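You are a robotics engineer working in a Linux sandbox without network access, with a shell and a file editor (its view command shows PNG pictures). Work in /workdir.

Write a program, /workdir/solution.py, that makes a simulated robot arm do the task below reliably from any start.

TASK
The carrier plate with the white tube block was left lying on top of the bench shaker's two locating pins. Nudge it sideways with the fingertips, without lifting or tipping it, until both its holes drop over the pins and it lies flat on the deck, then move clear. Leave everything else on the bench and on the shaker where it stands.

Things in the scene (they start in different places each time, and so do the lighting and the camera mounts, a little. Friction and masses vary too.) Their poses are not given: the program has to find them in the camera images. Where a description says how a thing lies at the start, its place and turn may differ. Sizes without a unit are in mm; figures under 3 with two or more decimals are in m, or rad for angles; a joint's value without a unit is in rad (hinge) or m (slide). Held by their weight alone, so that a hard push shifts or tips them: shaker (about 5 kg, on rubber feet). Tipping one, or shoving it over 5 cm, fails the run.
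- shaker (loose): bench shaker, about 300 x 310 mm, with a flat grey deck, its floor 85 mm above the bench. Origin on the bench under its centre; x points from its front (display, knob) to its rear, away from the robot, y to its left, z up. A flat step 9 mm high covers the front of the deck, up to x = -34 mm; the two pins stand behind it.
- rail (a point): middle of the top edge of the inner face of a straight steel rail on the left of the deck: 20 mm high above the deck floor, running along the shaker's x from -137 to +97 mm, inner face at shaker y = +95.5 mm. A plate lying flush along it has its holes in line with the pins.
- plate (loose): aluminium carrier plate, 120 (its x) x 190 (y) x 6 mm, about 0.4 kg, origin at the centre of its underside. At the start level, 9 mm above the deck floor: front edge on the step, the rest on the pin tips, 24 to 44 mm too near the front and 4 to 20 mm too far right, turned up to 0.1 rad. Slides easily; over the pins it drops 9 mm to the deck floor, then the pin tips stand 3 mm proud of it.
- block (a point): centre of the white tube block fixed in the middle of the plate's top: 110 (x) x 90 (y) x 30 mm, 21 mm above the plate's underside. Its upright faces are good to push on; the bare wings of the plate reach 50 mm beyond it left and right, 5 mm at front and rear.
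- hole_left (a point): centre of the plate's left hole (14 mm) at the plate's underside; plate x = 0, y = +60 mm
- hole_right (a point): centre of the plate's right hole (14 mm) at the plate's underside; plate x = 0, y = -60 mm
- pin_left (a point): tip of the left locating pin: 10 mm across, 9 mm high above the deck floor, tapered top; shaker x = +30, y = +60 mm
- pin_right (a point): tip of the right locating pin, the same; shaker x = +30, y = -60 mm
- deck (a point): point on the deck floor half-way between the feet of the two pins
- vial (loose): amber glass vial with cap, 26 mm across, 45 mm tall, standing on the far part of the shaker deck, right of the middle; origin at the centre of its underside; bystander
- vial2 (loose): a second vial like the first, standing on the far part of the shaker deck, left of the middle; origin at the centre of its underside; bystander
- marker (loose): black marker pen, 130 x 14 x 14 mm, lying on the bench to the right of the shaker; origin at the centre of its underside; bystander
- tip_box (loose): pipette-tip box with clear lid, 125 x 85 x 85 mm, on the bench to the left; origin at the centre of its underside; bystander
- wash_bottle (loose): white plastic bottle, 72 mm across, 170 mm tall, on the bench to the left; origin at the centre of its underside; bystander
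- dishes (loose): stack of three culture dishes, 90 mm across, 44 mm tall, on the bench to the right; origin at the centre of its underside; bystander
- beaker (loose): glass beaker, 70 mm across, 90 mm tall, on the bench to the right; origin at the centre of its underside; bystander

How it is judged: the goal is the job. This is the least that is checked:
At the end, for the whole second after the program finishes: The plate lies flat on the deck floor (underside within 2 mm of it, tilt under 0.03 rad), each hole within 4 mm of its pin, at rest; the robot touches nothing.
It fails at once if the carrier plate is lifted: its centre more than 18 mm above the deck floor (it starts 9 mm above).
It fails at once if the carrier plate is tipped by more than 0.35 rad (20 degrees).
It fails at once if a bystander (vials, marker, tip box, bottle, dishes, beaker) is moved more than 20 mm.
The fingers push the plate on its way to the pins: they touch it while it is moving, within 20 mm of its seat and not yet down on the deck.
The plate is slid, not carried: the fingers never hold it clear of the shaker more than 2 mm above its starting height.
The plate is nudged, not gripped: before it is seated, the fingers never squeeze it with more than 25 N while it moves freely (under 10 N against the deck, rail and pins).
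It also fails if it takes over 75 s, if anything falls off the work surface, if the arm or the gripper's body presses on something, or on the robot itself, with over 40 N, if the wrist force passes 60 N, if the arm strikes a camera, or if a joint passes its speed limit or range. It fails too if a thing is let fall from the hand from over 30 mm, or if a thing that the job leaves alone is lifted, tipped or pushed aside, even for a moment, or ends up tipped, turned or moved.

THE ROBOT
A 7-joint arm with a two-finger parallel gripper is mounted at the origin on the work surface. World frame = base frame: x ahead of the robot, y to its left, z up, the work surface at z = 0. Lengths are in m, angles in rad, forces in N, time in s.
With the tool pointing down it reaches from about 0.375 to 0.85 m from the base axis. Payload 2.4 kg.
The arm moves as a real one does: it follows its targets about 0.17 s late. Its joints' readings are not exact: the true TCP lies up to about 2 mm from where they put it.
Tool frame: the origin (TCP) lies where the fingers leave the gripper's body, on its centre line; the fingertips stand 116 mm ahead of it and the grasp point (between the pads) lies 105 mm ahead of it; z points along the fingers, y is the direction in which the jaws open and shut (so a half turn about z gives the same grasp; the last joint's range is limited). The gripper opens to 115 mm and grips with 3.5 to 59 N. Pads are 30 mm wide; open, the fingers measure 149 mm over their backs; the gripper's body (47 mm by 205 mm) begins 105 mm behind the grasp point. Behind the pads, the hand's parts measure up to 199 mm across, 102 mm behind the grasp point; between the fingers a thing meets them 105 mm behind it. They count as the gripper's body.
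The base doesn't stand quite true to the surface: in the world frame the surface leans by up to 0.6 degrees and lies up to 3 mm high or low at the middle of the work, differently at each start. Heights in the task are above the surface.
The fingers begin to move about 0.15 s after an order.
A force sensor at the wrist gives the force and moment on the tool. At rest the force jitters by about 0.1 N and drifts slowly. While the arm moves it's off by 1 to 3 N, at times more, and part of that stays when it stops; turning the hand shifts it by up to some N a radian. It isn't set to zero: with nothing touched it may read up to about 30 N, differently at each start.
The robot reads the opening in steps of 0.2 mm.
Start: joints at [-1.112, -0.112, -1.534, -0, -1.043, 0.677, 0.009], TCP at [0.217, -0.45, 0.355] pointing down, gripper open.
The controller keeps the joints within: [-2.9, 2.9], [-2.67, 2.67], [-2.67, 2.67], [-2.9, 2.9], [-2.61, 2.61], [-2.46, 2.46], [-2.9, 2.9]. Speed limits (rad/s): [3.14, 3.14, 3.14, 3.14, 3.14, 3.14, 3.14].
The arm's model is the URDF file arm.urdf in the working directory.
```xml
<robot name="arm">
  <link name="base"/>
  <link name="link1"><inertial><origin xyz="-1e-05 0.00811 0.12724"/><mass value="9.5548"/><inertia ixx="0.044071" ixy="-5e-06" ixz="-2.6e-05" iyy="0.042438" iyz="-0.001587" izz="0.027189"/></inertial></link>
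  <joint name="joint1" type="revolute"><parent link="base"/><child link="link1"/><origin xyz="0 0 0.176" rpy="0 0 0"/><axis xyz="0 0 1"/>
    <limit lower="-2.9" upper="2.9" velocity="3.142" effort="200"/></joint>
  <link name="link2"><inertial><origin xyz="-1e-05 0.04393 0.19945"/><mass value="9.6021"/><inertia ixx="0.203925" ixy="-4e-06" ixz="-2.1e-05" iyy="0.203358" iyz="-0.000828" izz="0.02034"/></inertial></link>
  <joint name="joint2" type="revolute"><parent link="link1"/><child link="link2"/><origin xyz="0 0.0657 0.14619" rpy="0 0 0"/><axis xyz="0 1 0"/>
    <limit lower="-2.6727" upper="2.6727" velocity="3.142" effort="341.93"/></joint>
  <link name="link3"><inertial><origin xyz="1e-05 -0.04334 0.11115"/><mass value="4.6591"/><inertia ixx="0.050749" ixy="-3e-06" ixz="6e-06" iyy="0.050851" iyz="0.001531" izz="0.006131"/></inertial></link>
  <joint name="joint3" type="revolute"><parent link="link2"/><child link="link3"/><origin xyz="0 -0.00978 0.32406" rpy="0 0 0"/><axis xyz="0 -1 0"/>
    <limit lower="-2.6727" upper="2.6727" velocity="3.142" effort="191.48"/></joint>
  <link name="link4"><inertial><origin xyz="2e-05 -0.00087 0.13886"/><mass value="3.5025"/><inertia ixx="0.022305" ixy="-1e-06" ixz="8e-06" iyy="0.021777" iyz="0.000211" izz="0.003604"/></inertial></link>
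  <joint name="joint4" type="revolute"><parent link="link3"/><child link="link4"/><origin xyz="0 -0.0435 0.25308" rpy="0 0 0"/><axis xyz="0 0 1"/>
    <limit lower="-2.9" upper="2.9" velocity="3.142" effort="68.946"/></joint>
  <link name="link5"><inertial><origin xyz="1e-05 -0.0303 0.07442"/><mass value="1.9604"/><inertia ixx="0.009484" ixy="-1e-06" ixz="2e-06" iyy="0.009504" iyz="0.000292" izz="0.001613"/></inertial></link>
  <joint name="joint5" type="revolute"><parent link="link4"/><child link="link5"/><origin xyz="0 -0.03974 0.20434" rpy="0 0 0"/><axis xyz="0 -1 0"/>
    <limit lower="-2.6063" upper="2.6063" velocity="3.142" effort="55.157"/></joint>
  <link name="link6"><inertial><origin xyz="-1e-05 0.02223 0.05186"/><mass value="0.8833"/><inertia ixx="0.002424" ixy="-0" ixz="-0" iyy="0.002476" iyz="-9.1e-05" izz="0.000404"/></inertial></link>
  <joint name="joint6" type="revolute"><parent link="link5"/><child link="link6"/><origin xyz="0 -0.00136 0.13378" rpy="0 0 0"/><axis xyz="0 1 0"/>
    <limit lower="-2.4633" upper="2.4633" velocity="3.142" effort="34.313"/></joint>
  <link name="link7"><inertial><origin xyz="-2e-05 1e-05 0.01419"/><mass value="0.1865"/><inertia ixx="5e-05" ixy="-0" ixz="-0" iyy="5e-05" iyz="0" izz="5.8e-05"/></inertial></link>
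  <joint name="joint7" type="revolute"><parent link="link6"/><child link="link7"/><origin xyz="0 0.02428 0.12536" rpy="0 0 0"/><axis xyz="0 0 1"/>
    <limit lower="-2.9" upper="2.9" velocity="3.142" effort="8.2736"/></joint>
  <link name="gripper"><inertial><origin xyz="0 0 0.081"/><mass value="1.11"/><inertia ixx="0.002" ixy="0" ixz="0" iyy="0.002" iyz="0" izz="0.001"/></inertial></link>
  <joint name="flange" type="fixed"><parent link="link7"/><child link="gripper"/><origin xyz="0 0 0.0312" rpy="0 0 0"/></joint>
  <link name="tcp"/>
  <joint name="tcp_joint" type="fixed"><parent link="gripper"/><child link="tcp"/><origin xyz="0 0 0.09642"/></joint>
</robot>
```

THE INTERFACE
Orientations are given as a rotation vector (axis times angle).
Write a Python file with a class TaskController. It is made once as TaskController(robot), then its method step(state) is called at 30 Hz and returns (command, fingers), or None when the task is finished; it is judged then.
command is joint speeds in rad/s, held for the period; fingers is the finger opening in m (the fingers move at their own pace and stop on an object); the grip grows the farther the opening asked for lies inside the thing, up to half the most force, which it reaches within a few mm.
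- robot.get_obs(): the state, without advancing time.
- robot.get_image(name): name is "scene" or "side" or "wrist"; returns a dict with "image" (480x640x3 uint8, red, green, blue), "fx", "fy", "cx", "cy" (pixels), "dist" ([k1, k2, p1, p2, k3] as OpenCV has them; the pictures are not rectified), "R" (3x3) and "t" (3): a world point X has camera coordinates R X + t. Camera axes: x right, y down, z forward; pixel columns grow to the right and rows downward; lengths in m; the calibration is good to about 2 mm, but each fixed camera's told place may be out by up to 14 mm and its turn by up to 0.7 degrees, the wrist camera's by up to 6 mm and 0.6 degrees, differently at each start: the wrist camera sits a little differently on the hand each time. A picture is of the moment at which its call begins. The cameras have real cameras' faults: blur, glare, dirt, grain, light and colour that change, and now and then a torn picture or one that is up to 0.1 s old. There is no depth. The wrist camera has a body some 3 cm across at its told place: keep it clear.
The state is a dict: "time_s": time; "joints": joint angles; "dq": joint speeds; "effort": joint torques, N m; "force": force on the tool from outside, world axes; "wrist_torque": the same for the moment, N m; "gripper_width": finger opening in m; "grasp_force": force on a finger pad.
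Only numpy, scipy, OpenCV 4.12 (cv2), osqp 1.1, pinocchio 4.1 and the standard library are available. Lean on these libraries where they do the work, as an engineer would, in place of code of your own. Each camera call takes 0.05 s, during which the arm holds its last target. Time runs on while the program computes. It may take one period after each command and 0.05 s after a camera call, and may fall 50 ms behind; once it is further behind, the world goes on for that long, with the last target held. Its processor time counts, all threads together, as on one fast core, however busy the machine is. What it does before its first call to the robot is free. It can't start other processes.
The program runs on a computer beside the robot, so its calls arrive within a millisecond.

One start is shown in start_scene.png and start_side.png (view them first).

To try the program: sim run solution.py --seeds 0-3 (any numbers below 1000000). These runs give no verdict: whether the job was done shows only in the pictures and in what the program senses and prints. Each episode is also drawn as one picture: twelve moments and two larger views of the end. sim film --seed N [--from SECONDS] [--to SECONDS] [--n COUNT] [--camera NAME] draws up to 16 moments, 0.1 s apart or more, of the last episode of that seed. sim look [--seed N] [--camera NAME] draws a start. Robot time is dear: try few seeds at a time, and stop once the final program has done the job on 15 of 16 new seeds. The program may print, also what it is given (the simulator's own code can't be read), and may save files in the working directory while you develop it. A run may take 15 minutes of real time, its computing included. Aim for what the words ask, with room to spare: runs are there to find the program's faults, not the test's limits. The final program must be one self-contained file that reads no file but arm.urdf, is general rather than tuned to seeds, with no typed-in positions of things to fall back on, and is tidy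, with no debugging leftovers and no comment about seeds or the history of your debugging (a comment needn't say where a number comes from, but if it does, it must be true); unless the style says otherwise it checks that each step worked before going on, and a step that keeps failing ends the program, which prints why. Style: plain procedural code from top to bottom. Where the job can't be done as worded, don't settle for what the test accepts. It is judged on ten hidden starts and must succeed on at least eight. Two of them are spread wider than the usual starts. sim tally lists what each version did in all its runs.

View /workdir/start_scene.png

View /workdir/start_side.png

```bash
cd /workdir; ls -la; sim --help; sim run --help; sim look --help; nproc; python3 -c "import matplotlib; print('mpl')"
```

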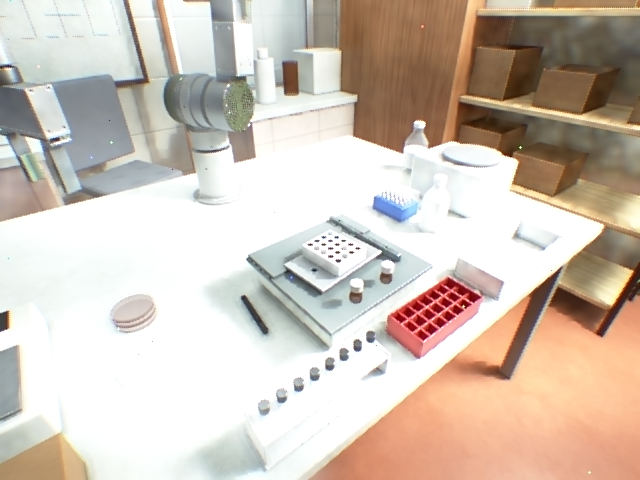

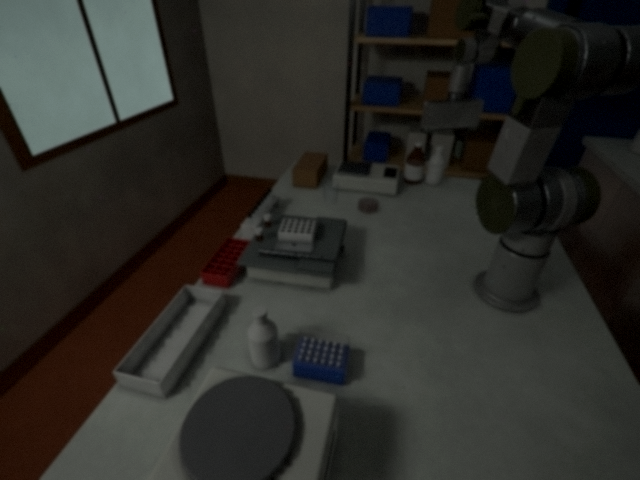

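```text
total 680
drwxr-xr-x  3 agent agent   4096 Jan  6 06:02 .
drwxr-xr-x 23 root  root    4096 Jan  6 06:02 ..
-rw-r--r--  1 agent agent   3492 Jan  1  1970 arm.urdf
drwxr-xr-x  2 agent agent   4096 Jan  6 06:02 pics
-rw-r--r--  1 agent agent 302839 Jan  1  1970 start_scene.png
-rw-r--r--  1 agent agent 376230 Jan  1  1970 start_side.png
usage: sim [-h] {run,look,film,tally} ...

positional arguments:
  {run,look,film,tally}

options:
  -h, --help            show this help message and exit
usage: sim run [-h] [--seeds SEEDS] [--film] program

positional arguments:
  program

options:
  -h, --help     show this help message and exit
  --seeds SEEDS
  --film
usage: sim look [-h] [--seed SEED] [--camera CAMERA]

options:
  -h, --help       show this help message and exit
  --seed SEED
  --camera CAMERA
4
Traceback (most recent call last):
  File "<string>", line 1, in <module>
    import matplotlib; print('mpl')
    ^^^^^^^^^^^^^^^^^
ModuleNotFoundError: No module named 'matplotlib'
```

```bash
cd /workdir; for s in 0 1 2 3 4 5; do sim look --seed $s --camera scene; done; sim look --seed 0 --camera wrist; sim look --seed 1 --camera side; ls pics; sim tally; python3 -c "import cv2, pinocchio, scipy; print(cv2.__version__, scipy.__version__)"
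```

```text
picture: /workdir/pics/look_1.png
picture: /workdir/pics/look_2.png
picture: /workdir/pics/look_3.png
picture: /workdir/pics/look_4.png
picture: /workdir/pics/look_5.png
picture: /workdir/pics/look_6.png
picture: /workdir/pics/look_7.png
picture: /workdir/pics/look_8.png
look_1.png
look_2.png
look_3.png
look_4.png
look_5.png
look_6.png
look_7.png
look_8.png
no runs yet
4.12.0 1.16.1
```

```bash
cd /workdir; python3 -c "
import cv2,numpy as np
im=[cv2.imread(f'pics/look_{i}.png') for i in range(1,9)]
print([i.shape for i in im])
cv2.imwrite('m.png',np.vstack([np.hstack(im[0:3]),np.hstack(im[3:6]),np.hstack(im[6:8]+[im[0]*0])]))"
```

View /workdir/m.png

```text
[(480, 640, 3), (480, 640, 3), (480, 640, 3), (480, 640, 3), (480, 640, 3), (480, 640, 3), (480, 640, 3), (480, 640, 3)]
```

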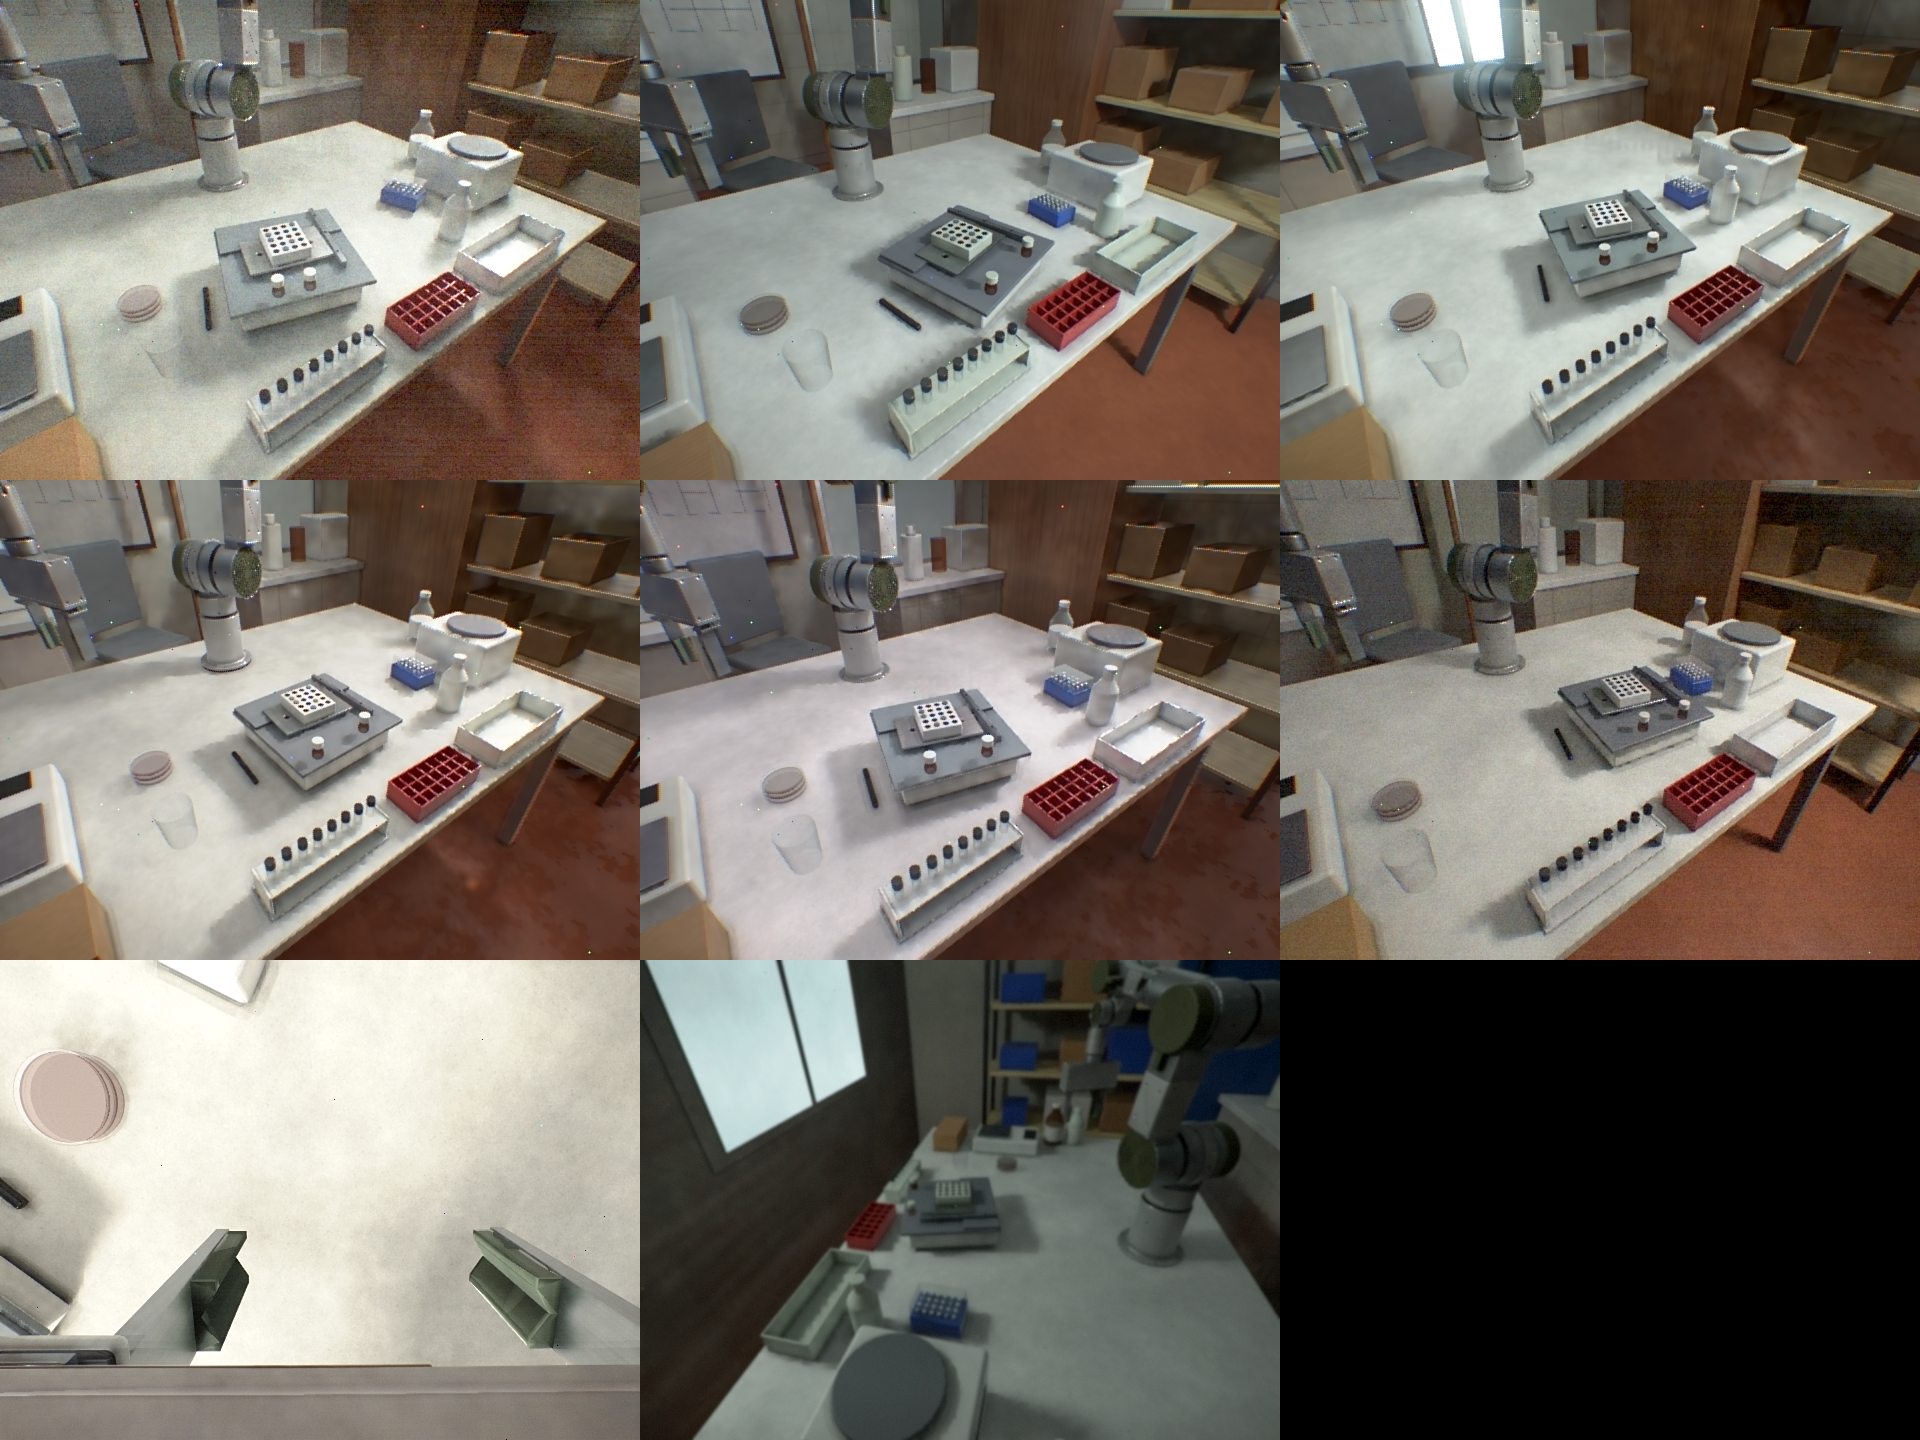

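```bash
cd /workdir; mkdir -p d; cat > e0.py <<'E'
import numpy as np, pickle, pinocchio as pin
np.set_printoptions(precision=4,suppress=True)
class TaskController:
    def __init__(s,r): s.r=r
    def step(s,st):
        m=pin.buildModelFromUrdf('arm.urdf'); d=m.createData()
        pin.framesForwardKinematics(m,d,np.array(st['joints'])); T=d.oMf[m.getFrameId('tcp')]
        print(st,T)
        out={}
        for n in ('scene','side','wrist'):
            i=s.r.get_image(n); out[n]=i
            print(n,{k:v for k,v in i.items() if k!='image'}); R=np.array(i['R']);c=-R.T@i['t'];print(c)
        print(T.rotation.T@R.T, T.rotation.T@(c-T.translation))
        pickle.dump(out,open('d/e0.pkl','wb'))
        return None
E
sim run e0.py --seeds 0; ls d pics
```

```text
seed 0: ran (1.45 s)
  peaks (forces smoothed over 0.04 s; joint_speed as a share of its limit): {'wrist_N': 1.15, 'joint_speed': 0.01}
  printed:
    {'time_s': 0.0, 'joints': array([-1.1122, -0.1067, -1.5443,  0.0014, -1.0455,  0.6768,  0.0088]), 'dq': array([-0.0035,  0.0197, -0.027 ,  0.0032, -0.0098,  0.0062,  0.0002]), 'effort': array([ -0.1621, -33.5104,  39.088 ,  -1.746 ,   2.7528,   0.0883,
             0.041 ]), 'force': array([  3.1445,   5.9852, -10.0214]), 'wrist_torque': array([ 0.2128, -0.2062, -0.0583]), 'grasp_force': 0.0, 'gripper_width': 0.11536400000000001}   R =
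      -0.434898    0.900454 -0.00682827
       0.900296    0.434949   0.0169304
       0.018215  0.00121554   -0.999833
      p =  0.216141 -0.446578  0.346409
    
    scene {'fx': 348.66666666666663, 'fy': 348.66666666666663, 'cx': 319.8333333333333, 'cy': 239.83333333333334, 'dist': array([0., 0., 0., 0., 0.]), 'R': array([[ 0.5952,  0.8035,  0.0093],
           [ 0.4719, -0.3402, -0.8134],
           [-0.6504,  0.4885, -0.5817]]), 't': array([-0.3564, -0.2001,  1.303 ])}
    [ 1.154  -0.4182  0.5984]
    side {'fx': 350.08, 'fy': 350.08, 'cx': 318.3, 'cy': 240.22, 'dist': array([0., 0., 0., 0., 0.]), 'R': array([[-0.9678, -0.251 ,  0.0202],
           [-0.1543,  0.5278, -0.8353],
           [ 0.199 , -0.8115, -0.5495]]), 't': array([0.5854, 0.169 , 1.0641])}
    [0.3809 0.9212 0.714 ]
    wrist {'fx': 393.75, 'fy': 393.2, 'cx': 322.88, 'cy': 241.4, 'dist': array([-0.0551,  0.0614, -0.0003,  0.0012, -0.0211]), 'R': array([[-0.9002, -0.4354, -0.0011],
           [-0.4229,  0.8738,  0.2399],
           [-0.1035,  0.2164, -0.9708]]), 't': array([0.0177, 0.4487, 0.5444])}
    [ 0.2621 -0.5022  0.4209]
    [[-0.0005  0.975   0.2222]
     [-1.     -0.0004 -0.0002]
     [-0.0001 -0.2222  0.975 ]] [-0.0687  0.0172 -0.0757]
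1 run
d:
e0.pkl

pics:
look_1.png
look_2.png
look_3.png
look_4.png
look_5.png
look_6.png
look_7.png
look_8.png
```

```bash
cd /workdir; cat > e1.py <<'E'
import numpy as np, pickle, pinocchio as pin, os, time
from scipy.spatial.transform import Rotation as Rot
np.set_printoptions(precision=4,suppress=True)
M=pin.buildModelFromUrdf('arm.urdf'); D=M.createData(); F=M.getFrameId('tcp'); DT=1/30
def fk(q):
    pin.framesForwardKinematics(M,D,q); return D.oMf[F].translation.copy(), D.oMf[F].rotation.copy()
def down(a): 
    c,s=np.cos(a),np.sin(a); return np.array([[-c,-s,0],[-s,c,0],[0,0,-1.]])
def ik(q,p,R,q0):
    q=q.copy()
    for i in range(3):
        pp,RR=fk(q); J=pin.computeFrameJacobian(M,D,q,F,pin.LOCAL_WORLD_ALIGNED)
        e=np.r_[p-pp,pin.log3(R@RR.T)]
        Ji=J.T@np.linalg.inv(J@J.T+1e-5*np.eye(6))
        g=(q0-q)*np.array([0,1,1,1,1,1,0])*0.01
        q+=Ji@e+g-Ji@(J@g)
    return q
class TaskController:
    def __init__(s,r): s.r=r; s.g=s.run(); s.log=[]; s.views=[]; s.w=0.115
    def step(s,st):
        s.st=st
        return next(s.g,None)
    def go(s,p,a,T):
        p0,a0=s.p,s.a; n=int(T/DT)
        for i in range(1,n+1):
            u=i/n; u=u**3*(10-15*u+6*u*u)
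            s.p=p0+(np.array(p)-p0)*u; s.a=a0+(a-a0)*u
            q=ik(s.q,s.p,down(s.a),s.q0); v=(q-s.q)/DT; s.q=q
            s.log.append(dict(s.st,qc=q))
            yield v,s.w
    def snap(s,names=('wrist',)):
        yield from s.go(s.p,s.a,0.7)
        st=s.r.get_obs()
        s.views.append(dict(st=st,qc=s.q,**{n:s.r.get_image(n) for n in names}))
        print(s.p,s.a,fk(st['joints'])[0]-s.p,st['joints'],st['force'])
    def run(s):
        for i in range(15):
            s.log.append(dict(s.st,qc=s.st['joints']))
            yield np.zeros(7),s.w
        s.q=s.st['joints'].copy(); s.q0=s.q.copy(); s.p,R=fk(s.q); s.a=np.arctan2(-R[1,0],-R[0,0])
        yield from s.snap(('scene','side','wrist'))
        yield from s.go([.58,0.03,.52],0,3); yield from s.snap(('scene','wrist'))
        yield from s.go([.58,0.03,.36],0,1.5); yield from s.snap()
        yield from s.go([.58,0.03,.36],1.4,1.7); yield from s.snap()
        s.w=0.05
        yield from s.go([.58,0.03,.36],-1.4,2.5); yield from s.snap(('scene','side','wrist'))
        s.w=0
        yield from s.go([.55,0.03,.30],0,1.7); yield from s.snap(('scene','side','wrist'))
        k=len([f for f in os.listdir('d') if f.startswith('e1')])
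        pickle.dump((s.views,s.log),open(f'd/e1_{k}.pkl','wb'))
E
sim run e1.py --seeds 0-1; ls d
python3 -c "
import cv2,numpy as np,pickle
for k in (0,1):
  v,l=pickle.load(open(f'd/e1_{k}.pkl','rb'))
  im=[x['wrist']['image'] for x in v[1:]]+[v[-1]['scene']['image']]
  cv2.imwrite(f'm{k}.png',np.vstack([np.hstack(im[0:3]),np.hstack(im[3:6])])[...,::-1])"
```

View /workdir/m0.png

View /workdir/m1.png

```text
seed 0: ran (17.05 s)
  peaks (forces smoothed over 0.04 s; joint_speed as a share of its limit): {'wrist_N': 1.23, 'joint_speed': 0.66}
  printed:
    [ 0.2161 -0.4465  0.3461] -1.1207177082696795 [ 0.0008 -0.0037  0.0084] [-1.1122 -0.1272 -1.5488 -0.0012 -1.041   0.6614  0.0096] [  3.3686   6.4764 -10.7166]
    [0.58 0.03 0.52] 0.0 [ 0.0013 -0.0005  0.01  ] [ 0.0591  0.1522 -0.9581 -0.0015 -0.95    1.0612  0.0593] [  0.7683   5.3515 -10.5695]
    [0.58 0.03 0.36] 0.0 [ 0.0038 -0.0004  0.0102] [ 0.0592  0.1006 -1.3109 -0.0017 -0.9394  0.7698  0.0593] [  1.3206   5.7798 -10.2934]
    [0.58 0.03 0.36] 1.4 [ 0.0037 -0.0004  0.0094] [ 0.0592  0.1039 -1.3076 -0.0017 -0.9463  0.765  -1.3407] [  1.2929   2.8961 -10.6524]
    [0.58 0.03 0.36] -1.4 [ 0.0038 -0.0004  0.0094] [ 0.0592  0.1041 -1.3072 -0.0017 -0.9468  0.7645  1.4593] [  3.7188   6.1398 -10.3487]
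    [0.55 0.03 0.3 ] 0.0 [ 0.0048 -0.0003  0.0092] [ 0.0624  0.0352 -1.4887 -0.0017 -0.9535  0.6452  0.0625] [  0.9916   4.9823 -10.2351]
seed 1: ran (17.05 s)
  peaks (forces smoothed over 0.04 s; joint_speed as a share of its limit): {'wrist_N': 0.78, 'joint_speed': 0.66}
  printed:
    [ 0.217  -0.4495  0.3519] -1.1210570495557028 [ 0.0003 -0.0007  0.0031] [-1.1123 -0.1185 -1.5397 -0.     -1.0423  0.6703  0.0088] [ 0.6825 -5.3808 -2.6289]
    [0.58 0.03 0.52] 0.0 [ 0.0001 -0.      0.0042] [ 0.0593  0.1528 -0.9676 -0.0001 -0.9524  1.0592  0.0592] [ 1.2345 -4.3338 -2.5644]
    [0.58 0.03 0.36] 0.0 [0.0008 0.0001 0.0042] [ 0.0593  0.1013 -1.3205  0.     -0.9419  0.7676  0.0593] [ 1.2502 -4.5377 -2.5005]
    [0.58 0.03 0.36] 1.4 [0.0007 0.0001 0.0034] [ 0.0593  0.1045 -1.3174  0.     -0.9487  0.7628 -1.3408] [-0.0657 -3.2155 -2.3628]
    [0.58 0.03 0.36] -1.4 [0.0008 0.0001 0.0035] [ 0.0593  0.1047 -1.317   0.     -0.9493  0.7623  1.4592] [ 0.3648 -5.76   -2.1645]
    [0.55 0.03 0.3 ] 0.0 [0.0011 0.0001 0.0033] [ 0.0625  0.0358 -1.4986  0.     -0.9558  0.6431  0.0625] [ 1.5273 -4.5316 -2.6397]
seed 0 drawn, picture: /workdir/pics/film_3_0.png
seed 1 drawn, picture: /workdir/pics/film_3_1.png
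2 run
e0.pkl
e1_0.pkl
e1_1.pkl
```

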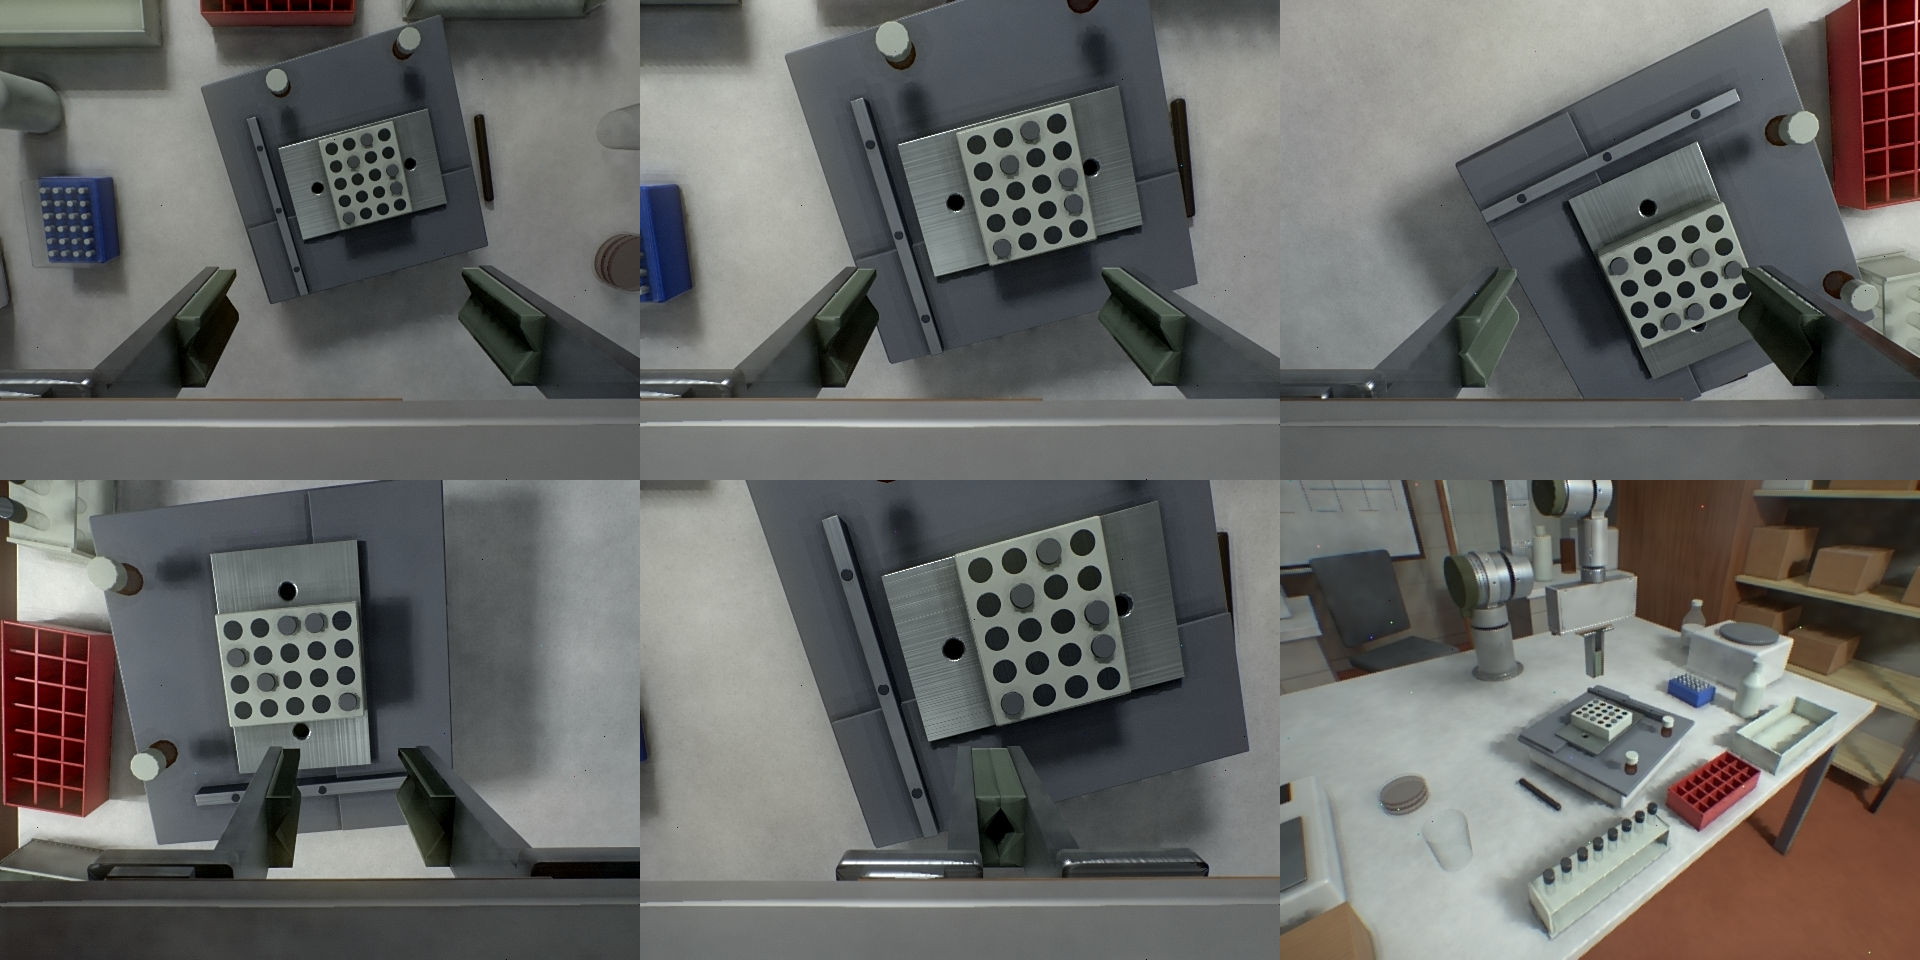

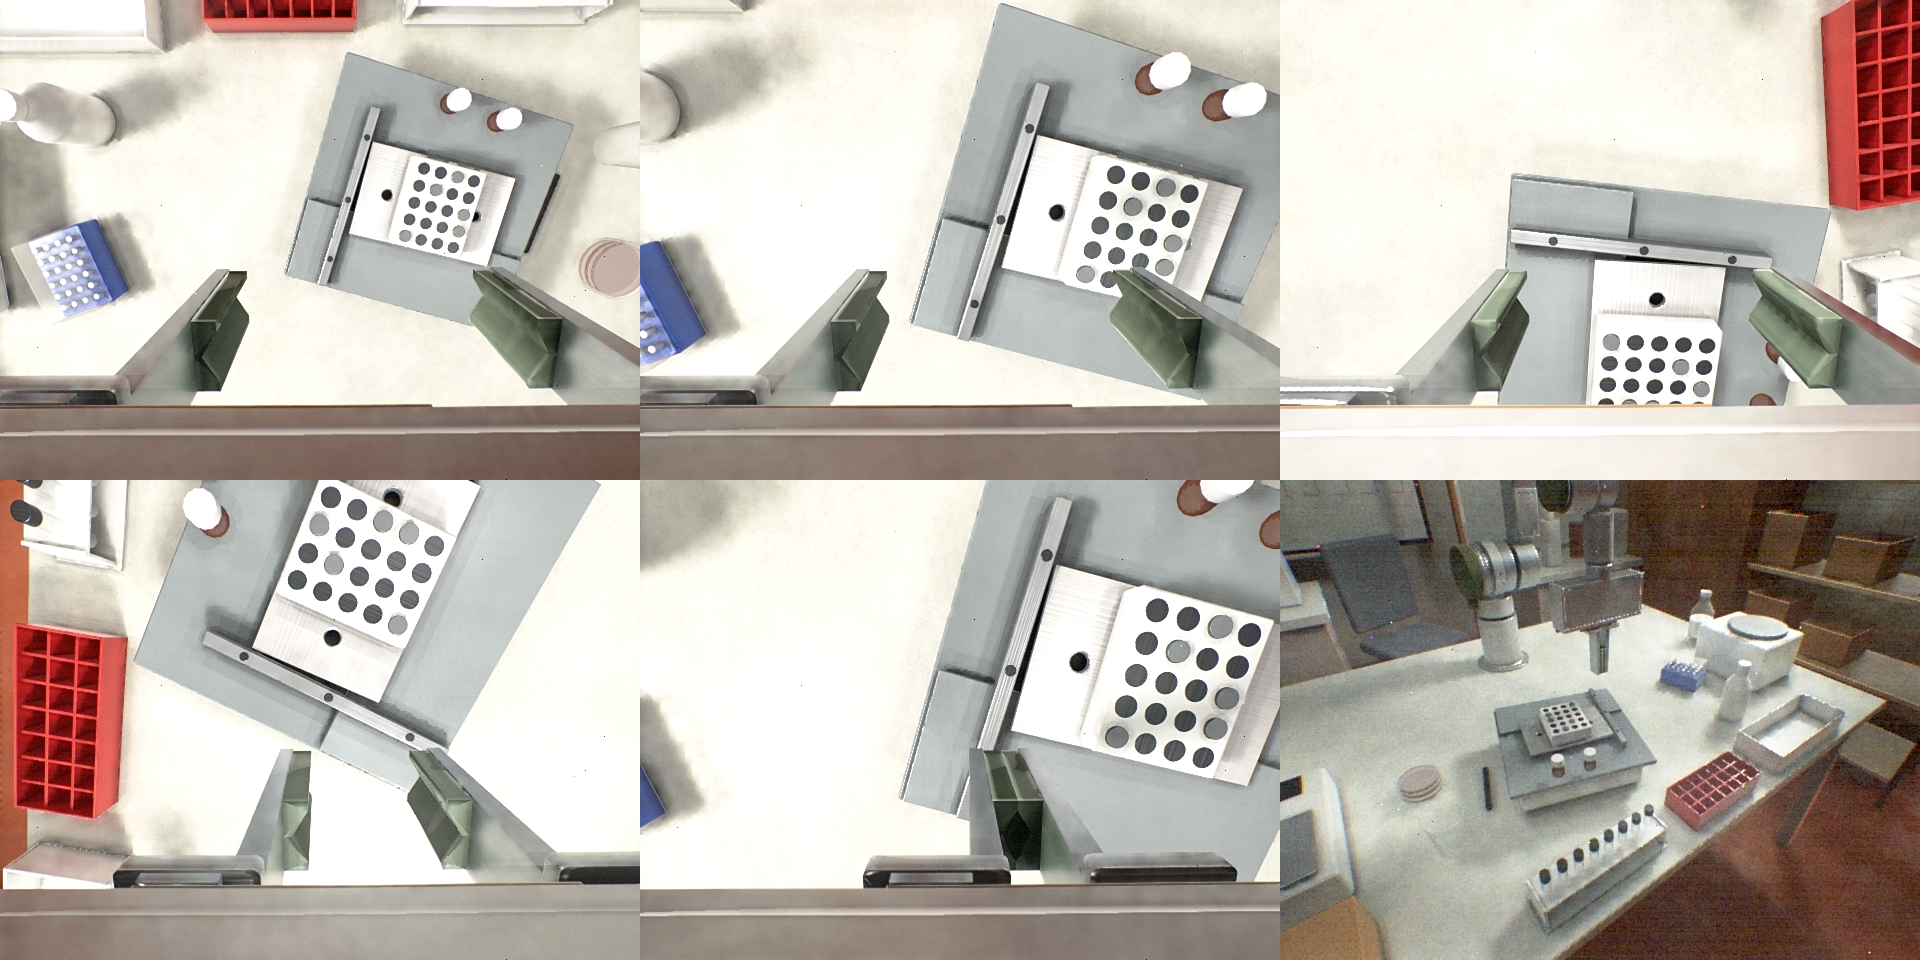

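```bash
cd /workdir; cat > a1.py <<'E'
import pickle,numpy as np,cv2
from e1 import fk
np.set_printoptions(precision=2,suppress=True,linewidth=200)
for k in (0,1):
    v,l=pickle.load(open(f'd/e1_{k}.pkl','rb'))
    for s in l[:45:3]+l[45::15]:
        print(round(s['time_s'],2),(fk(s['joints'])[0])*1e3,(fk(s['joints'])[0]-fk(s['qc'])[0])*1e3,(s['joints']-s['qc'])*1e3,s['force'])
def ortho(f,c,z,half,res):
    g=np.arange(-half,half+1e-9,res); X,Y=np.meshgrid(c[0]-g,c[1]-g,indexing='ij')
    P=np.stack([X,Y,0*X+z],-1).reshape(-1,3)
    uv=cv2.projectPoints(P,cv2.Rodrigues(f['R'])[0],f['t'],np.array([[f['fx'],0,f['cx']],[0,f['fy'],f['cy']],[0,0,1]]),f['dist'])[0].reshape(len(g),len(g),2).astype('f')
    return cv2.remap(f['image'],uv,None,cv2.INTER_CUBIC)
o=[]
for k in (0,1):
    v,l=pickle.load(open(f'd/e1_{k}.pkl','rb'))
    o.append(np.hstack([ortho(v[0]['scene'],(.6,0),.13,.3,.001),ortho(v[0]['side'],(.6,0),.13,.3,.001),ortho(v[2]['wrist'],(.6,0),.13,.3,.001)]))
cv2.imwrite('m.png',np.vstack(o)[...,::-1])
E
python3 a1.py
```

View /workdir/m.png

```text
0.0 [ 216.97 -449.53  351.85] [0. 0. 0.] [0. 0. 0. 0. 0. 0. 0.] [ 0.88 -5.75 -2.59]
0.1 [ 216.99 -449.52  351.87] [0. 0. 0.] [0. 0. 0. 0. 0. 0. 0.] [ 1.09 -5.7  -2.54]
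0.2 [ 217.   -449.52  351.89] [0. 0. 0.] [0. 0. 0. 0. 0. 0. 0.] [ 0.82 -5.75 -2.76]
0.3 [ 216.99 -449.54  351.9 ] [0. 0. 0.] [0. 0. 0. 0. 0. 0. 0.] [ 0.72 -5.8  -2.59]
0.4 [ 216.99 -449.54  351.91] [0. 0. 0.] [0. 0. 0. 0. 0. 0. 0.] [ 1.09 -5.66 -2.62]
0.5 [ 217.   -449.54  351.91] [-0.  0. -0.] [ 0.01  6.84  6.52 -0.01 -0.99  6.94  0.01] [ 1.05 -5.71 -2.39]
0.6 [ 216.99 -449.55  351.92] [-0.01 -0.    0.01] [-0.02  6.75  6.45 -0.   -0.96  6.9   0.  ] [ 0.93 -5.85 -2.63]
0.7 [ 217.2  -449.93  353.67] [ 0.2  -0.38  1.76] [ 0.01  3.18  6.41  0.01 -1.04  4.6  -0.  ] [ 1.   -5.42 -3.24]
0.8 [ 217.63 -450.86  355.88] [ 0.63 -1.31  3.97] [ 0.01 -1.44  5.93 -0.07  0.79  1.99 -0.01] [ 0.96 -5.73 -2.18]
0.9 [ 217.37 -450.3   355.31] [ 0.37 -0.75  3.4 ] [ 0.   -3.31  3.08 -0.01  1.12  1.39  0.  ] [ 0.78 -5.37 -2.77]
1.0 [ 217.35 -450.24  355.06] [ 0.34 -0.69  3.15] [ 0.01 -4.33  1.56 -0.01  1.81  0.76  0.  ] [ 0.82 -5.46 -2.3 ]
1.1 [ 217.34 -450.23  355.04] [ 0.34 -0.69  3.12] [ 0.01 -4.96  0.85 -0.01  2.23  0.49  0.  ] [ 0.69 -5.53 -2.55]
1.2 [ 217.33 -450.22  355.  ] [ 0.33 -0.69  3.09] [-0.01 -5.27  0.46 -0.02  2.45  0.34  0.01] [ 0.68 -5.38 -2.63]
1.45 [ 217.34 -450.24  354.94] [ 0.04 -1.09  2.9 ] [-0.88 -4.88  0.37 -0.01  3.04  0.17  0.04] [ 0.92 -5.38 -2.64]
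1.55 [ 217.32 -450.21  354.95] [-1.19 -2.67  2.34] [-4.51 -2.48  1.35 -0.01  4.41  0.06  0.17] [ 1.05 -5.55 -2.4 ]
1.65 [ 217.25 -450.01  355.16] [-3.94 -6.    1.31] [-12.36   2.03   3.14  -0.16   7.37  -0.15   0.44] [ 0.52 -5.39 -2.58]
2.15 [ 243.87 -417.22  367.03] [-22.11 -32.39  -7.56] [-75.97  31.31   9.65  -0.2   24.99  -9.53  -4.64] [ 0.76 -4.96 -3.05]
2.65 [ 320.79 -313.81  399.69] [-40.21 -54.49 -18.9 ] [-151.49   -0.35  -38.68   -0.1    15.3   -30.27  -26.39] [ 1.21 -5.03 -2.45]
3.15 [ 427.48 -169.08  453.34] [-44.19 -55.98 -16.49] [-140.77  -83.96 -101.79   -0.03  -26.4   -54.4   -11.99] [ 1.87 -4.86 -1.9 ]
3.65 [523.05 -41.57 497.81] [-29.21 -34.93  -9.34] [-66.91 -86.78 -98.65   0.08 -36.29 -55.97  14.17] [ 1.71 -4.11 -3.67]
4.15 [572.03  22.22 520.13] [-7.4  -7.03  0.4 ] [-11.52 -26.85 -25.82   0.02 -12.16 -18.45   5.25] [ 1.95 -4.24 -2.17]
4.65 [579.49  29.66 523.68] [-0.51 -0.34  3.68] [-0.48 -5.54  0.86 -0.1   0.07 -1.79  0.06] [ 1.35 -4.64 -2.58]
5.25 [580.22  30.01 524.36] [0.22 0.01 5.34] [ 0.05 -3.64  5.64 -0.1   1.96  1.41 -0.01] [ 1.16 -4.35 -2.71]
5.75 [580.67  30.03 497.3 ] [ 0.67  0.03 34.34] [ 0.06 11.8  75.35 -0.14  5.43 60.4   0.  ] [ 1.65 -3.26 -2.19]
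6.25 [579.95  30.05 407.3 ] [-0.05  0.05 31.66] [ 0.07 -2.17 56.26  0.05 -3.54 51.04 -0.  ] [ 1.48 -3.54 -2.19]
6.75 [580.78  30.09 364.95] [0.78 0.09 4.95] [ 0.05 -6.31  1.55  0.05  4.6   3.98  0.  ] [ 1.57 -4.13 -2.55]
7.25 [581.1   30.11 364.32] [1.11 0.11 4.32] [ 0.06 -7.35 -0.88  0.04  5.61  1.2   0.01] [ 1.28 -4.32 -2.51]
7.8 [580.33  30.06 363.61] [0.33 0.06 3.61] [  0.05  -7.35  -1.85   0.02   3.76   0.67 109.66] [ 1.21 -4.34 -1.68]
8.3 [580.08  30.04 362.88] [0.08 0.04 2.88] [  0.04  -6.79  -2.54   0.03   3.41   0.48 294.09] [ 0.65 -3.06 -1.91]
8.8 [579.95  30.04 362.62] [-0.05  0.04  2.62] [  0.06  -6.75  -2.93   0.04   3.24   0.34 152.73] [ 0.4  -3.38 -2.72]
9.3 [579.97  30.04 362.3 ] [-0.03  0.04  2.3 ] [ 0.05 -5.97 -2.65  0.05  2.95  0.31  3.12] [ 0.27 -2.99 -2.48]
9.8 [580.71  30.09 363.41] [0.71 0.09 3.41] [ 0.05 -5.57 -0.17  0.04  2.86  0.08 -0.09] [-0.07 -3.22 -2.36]
10.35 [580.71  30.08 363.48] [0.71 0.08 3.48] [   0.05   -5.56   -0.03    0.03    2.87    0.23 -125.72] [ 0.23 -3.49 -2.3 ]
10.85 [580.68  30.08 363.48] [0.68 0.08 3.48] [   0.05   -5.55   -0.01    0.03    2.84    0.34 -350.13] [ 0.2  -2.58 -2.01]
11.35 [580.67  30.08 363.48] [0.67 0.08 3.48] [   0.05   -5.54   -0.01    0.02    2.84    0.39 -397.08] [ 1.9  -3.61 -2.67]
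11.85 [580.65  30.08 363.48] [0.65 0.08 3.48] [   0.05   -5.54   -0.01    0.03    2.82    0.44 -217.64] [ 0.6  -5.71 -1.77]
12.35 [580.66  30.08 363.48] [0.66 0.08 3.48] [  0.05  -5.55   0.     0.03   2.76   0.33 -17.52] [ 0.78 -6.01 -2.54]
12.85 [580.76  30.08 363.48] [0.76 0.08 3.48] [ 0.05 -5.55 -0.01  0.03  2.81 -0.01 -0.09] [ 0.7  -5.5  -2.12]
13.5 [580.89  30.09 363.47] [2.54 0.09 6.77] [-0.12 -1.28 10.47  0.03  3.38  6.22 63.76] [ 0.23 -5.68 -2.31]
14.0 [574.46  30.19 346.48] [ 8.91  0.19 15.38] [ -0.62  14.89  43.18   0.02   4.51  24.36 279.5 ] [ 1.22 -5.88 -2.32]
14.5 [559.29  30.25 316.14] [ 7.17  0.25 11.9 ] [ -0.38   9.19  31.     0.05   3.3   17.01 202.81] [ 1.01 -3.7  -3.62]
15.0 [552.56  30.21 303.47] [2.56 0.21 3.47] [ 0.06 -1.07  4.86  0.06  3.18  1.06  9.42] [ 1.62 -4.59 -2.47]
15.5 [551.17  30.13 303.36] [1.17 0.13 3.36] [ 0.07 -5.46  0.21  0.05  2.89  0.19  0.06] [ 1.59 -4.5  -2.7 ]
0.0 [ 216.14 -446.58  346.41] [0. 0. 0.] [0. 0. 0. 0. 0. 0. 0.] [  3.14   5.99 -10.02]
0.1 [ 216.1  -446.33  345.89] [0. 0. 0.] [0. 0. 0. 0. 0. 0. 0.] [  3.09   6.14 -10.55]
0.2 [ 216.13 -446.45  346.18] [0. 0. 0.] [0. 0. 0. 0. 0. 0. 0.] [  2.68   6.4  -10.52]
0.3 [ 216.09 -446.43  346.06] [0. 0. 0.] [0. 0. 0. 0. 0. 0. 0.] [  2.76   6.03 -10.44]
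0.4 [ 216.11 -446.39  346.05] [0. 0. 0.] [0. 0. 0. 0. 0. 0. 0.] [  2.89   6.12 -10.25]
0.5 [ 216.13 -446.45  346.14] [-0.  0. -0.] [-1.08 15.65 14.88  1.46 -2.26 15.8  -0.86] [  3.09   5.97 -10.39]
0.6 [ 216.09 -446.43  346.06] [-0.04  0.02 -0.08] [-1.2  14.81 13.96  1.56 -2.32 14.7  -0.85] [  2.99   6.04 -11.03]
0.7 [ 216.55 -447.16  348.91] [ 0.42 -0.71  2.76] [-0.99  5.78 10.85  1.52 -1.85  7.42 -0.85] [  2.51   6.47 -10.52]
0.8 [ 217.01 -448.95  352.47] [ 0.87 -2.5   6.33] [-1.08 -0.93 10.85  0.59  0.61  3.02 -0.61] [  2.84   6.36 -10.12]
0.9 [ 216.91 -449.42  353.62] [ 0.78 -2.96  7.48] [-1.1  -3.37 10.61 -0.19  1.16  1.7  -0.36] [  3.01   6.27 -10.44]
1.0 [ 216.93 -449.86  354.18] [ 0.8  -3.4   8.03] [-1.1  -4.35 10.61 -0.68  1.79  0.89 -0.22] [  3.28   6.29 -10.7 ]
1.1 [ 216.9  -450.03  354.41] [ 0.77 -3.58  8.26] [-1.1  -4.79 10.57 -0.96  2.08  0.61 -0.14] [  3.19   6.31 -10.59]
1.2 [ 216.89 -450.18  354.58] [ 0.75 -3.73  8.43] [-1.12 -5.06 10.59 -1.15  2.31  0.42 -0.08] [  3.37   6.48 -10.72]
1.45 [ 217.2  -450.16  354.75] [ 0.76 -4.09  8.46] [-1.28 -4.73 10.84 -1.35  2.87  0.23  0.01] [  3.14   6.27 -10.51]
1.55 [ 217.4  -450.04  354.81] [-0.25 -5.58  7.94] [-4.45 -2.33 11.87 -1.36  4.23  0.09  0.13] [  3.21   6.22 -10.66]
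1.65 [ 218.11 -449.64  355.3 ] [-2.22 -8.68  7.15] [-10.82   2.16  14.08  -1.41   7.2   -0.21   0.34] [  3.2    6.58 -10.48]
2.15 [ 244.27 -417.19  367.53] [-20.97 -35.03  -2.08] [-76.22  31.11  19.47  -1.53  25.03 -10.23  -5.12] [  2.22   6.25 -11.14]
2.65 [ 321.54 -313.67  401.24] [-38.94 -56.22 -13.88] [-151.77   -1.33  -30.03   -1.46   15.05  -31.    -25.52] [  2.5    6.02 -11.06]
3.15 [ 428.71 -168.99  456.64] [-42.7  -56.81 -11.47] [-140.33  -84.86  -92.92   -1.37  -26.68  -55.09  -10.38] [  2.31   6.22 -10.96]
3.65 [524.38 -41.74 502.63] [-27.82 -35.33  -4.09] [-66.59 -87.01 -88.88  -1.28 -36.48 -56.32  15.67] [  0.97   5.99 -10.93]
4.15 [573.25  21.82 525.71] [-6.18 -7.43  5.98] [-11.51 -26.78 -15.19  -1.34 -12.43 -18.46   5.9 ] [  1.35   5.57 -10.44]
4.65 [580.73  29.21 529.43] [ 0.73 -0.79  9.43] [-0.58 -5.41 11.82 -1.45 -0.13 -1.75  0.14] [  1.14   5.52 -10.68]
5.25 [581.46  29.56 530.13] [ 1.46 -0.44 11.11] [-0.06 -3.5  16.63 -1.46  1.78  1.46  0.02] [  0.73   5.   -10.63]
5.75 [582.17  29.59 503.12] [ 2.17 -0.41 40.16] [-0.05 11.88 86.22 -1.48  5.15 60.39  0.01] [ 1.3   5.08 -9.62]
6.25 [582.47  29.66 413.24] [ 2.47 -0.34 37.6 ] [-0.04 -2.09 67.13 -1.32 -3.67 51.09  0.02] [  0.49   5.25 -10.47]
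6.75 [583.77  29.61 370.92] [ 3.77 -0.39 10.92] [-0.02 -6.21 12.48 -1.68  4.48  4.06  0.01] [  1.22   5.73 -10.4 ]
7.25 [584.08  29.61 370.29] [ 4.08 -0.39 10.29] [-0.04 -7.26 10.02 -1.7   5.43  1.28  0.02] [  0.94   5.63 -10.82]
7.8 [583.31  29.54 369.47] [ 3.31 -0.46  9.47] [ -0.06  -7.12   9.01  -1.72   3.6    0.74 109.67] [  1.41   5.81 -10.42]
8.3 [583.08  29.53 368.76] [ 3.09 -0.47  8.76] [ -0.06  -6.59   8.36  -1.72   3.25   0.55 294.1 ] [  1.21   4.21 -10.46]
8.8 [582.95  29.53 368.49] [ 2.95 -0.47  8.49] [ -0.06  -6.54   7.96  -1.71   3.07   0.4  152.74] [  1.39   3.26 -10.66]
9.3 [583.01  29.54 368.26] [ 3.01 -0.46  8.26] [-0.05 -5.81  8.36 -1.7   2.8   0.37  3.14] [  1.28   2.69 -10.52]
9.8 [583.71  29.57 369.37] [ 3.71 -0.43  9.37] [-0.05 -5.45 10.77 -1.71  2.7   0.14 -0.07] [  1.29   2.9  -10.65]
10.35 [583.71  29.57 369.43] [ 3.71 -0.43  9.43] [  -0.05   -5.43   10.9    -1.71    2.71    0.31 -125.7 ] [  1.18   2.49 -10.7 ]
10.85 [583.68  29.58 369.44] [ 3.68 -0.42  9.44] [  -0.04   -5.43   10.92   -1.71    2.69    0.41 -350.12] [  0.33   3.39 -11.03]
11.35 [583.66  29.57 369.43] [ 3.66 -0.43  9.43] [  -0.05   -5.43   10.92   -1.72    2.67    0.48 -397.07] [  0.87   5.58 -10.29]
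11.85 [583.65  29.57 369.43] [ 3.65 -0.43  9.43] [  -0.05   -5.42   10.93   -1.72    2.66    0.52 -217.63] [  2.61   5.74 -10.1 ]
12.35 [583.72  29.57 369.43] [ 3.72 -0.43  9.43] [ -0.06  -5.43  10.92  -1.72   2.62   0.19 -17.51] [  3.76   6.34 -10.53]
12.85 [583.76  29.57 369.43] [ 3.76 -0.43  9.43] [-0.06 -5.42 10.92 -1.72  2.66  0.06 -0.08] [  3.62   6.16 -10.39]
13.5 [583.9   29.58 369.42] [ 5.55 -0.42 12.72] [-0.22 -1.15 21.4  -1.72  3.24  6.26 63.78] [  3.38   6.3  -10.53]
14.0 [577.66  29.69 352.42] [12.1  -0.31 21.31] [ -0.72  15.02  54.1   -1.74   4.35  24.4  279.51] [ 2.82  6.77 -9.47]
14.5 [562.82  29.78 322.03] [10.7  -0.22 17.79] [ -0.48   9.32  41.91  -1.69   3.16  17.08 202.82] [  1.71   6.53 -10.06]
15.0 [556.23  29.75 309.35] [ 6.24 -0.25  9.35] [-0.05 -0.95 15.79 -1.69  3.04  1.14  9.44] [  0.87   5.37 -10.71]
15.5 [554.84  29.67 309.24] [ 4.84 -0.33  9.24] [-0.04 -5.34 11.14 -1.7   2.74  0.26  0.07] [  1.21   5.17 -10.48]
```

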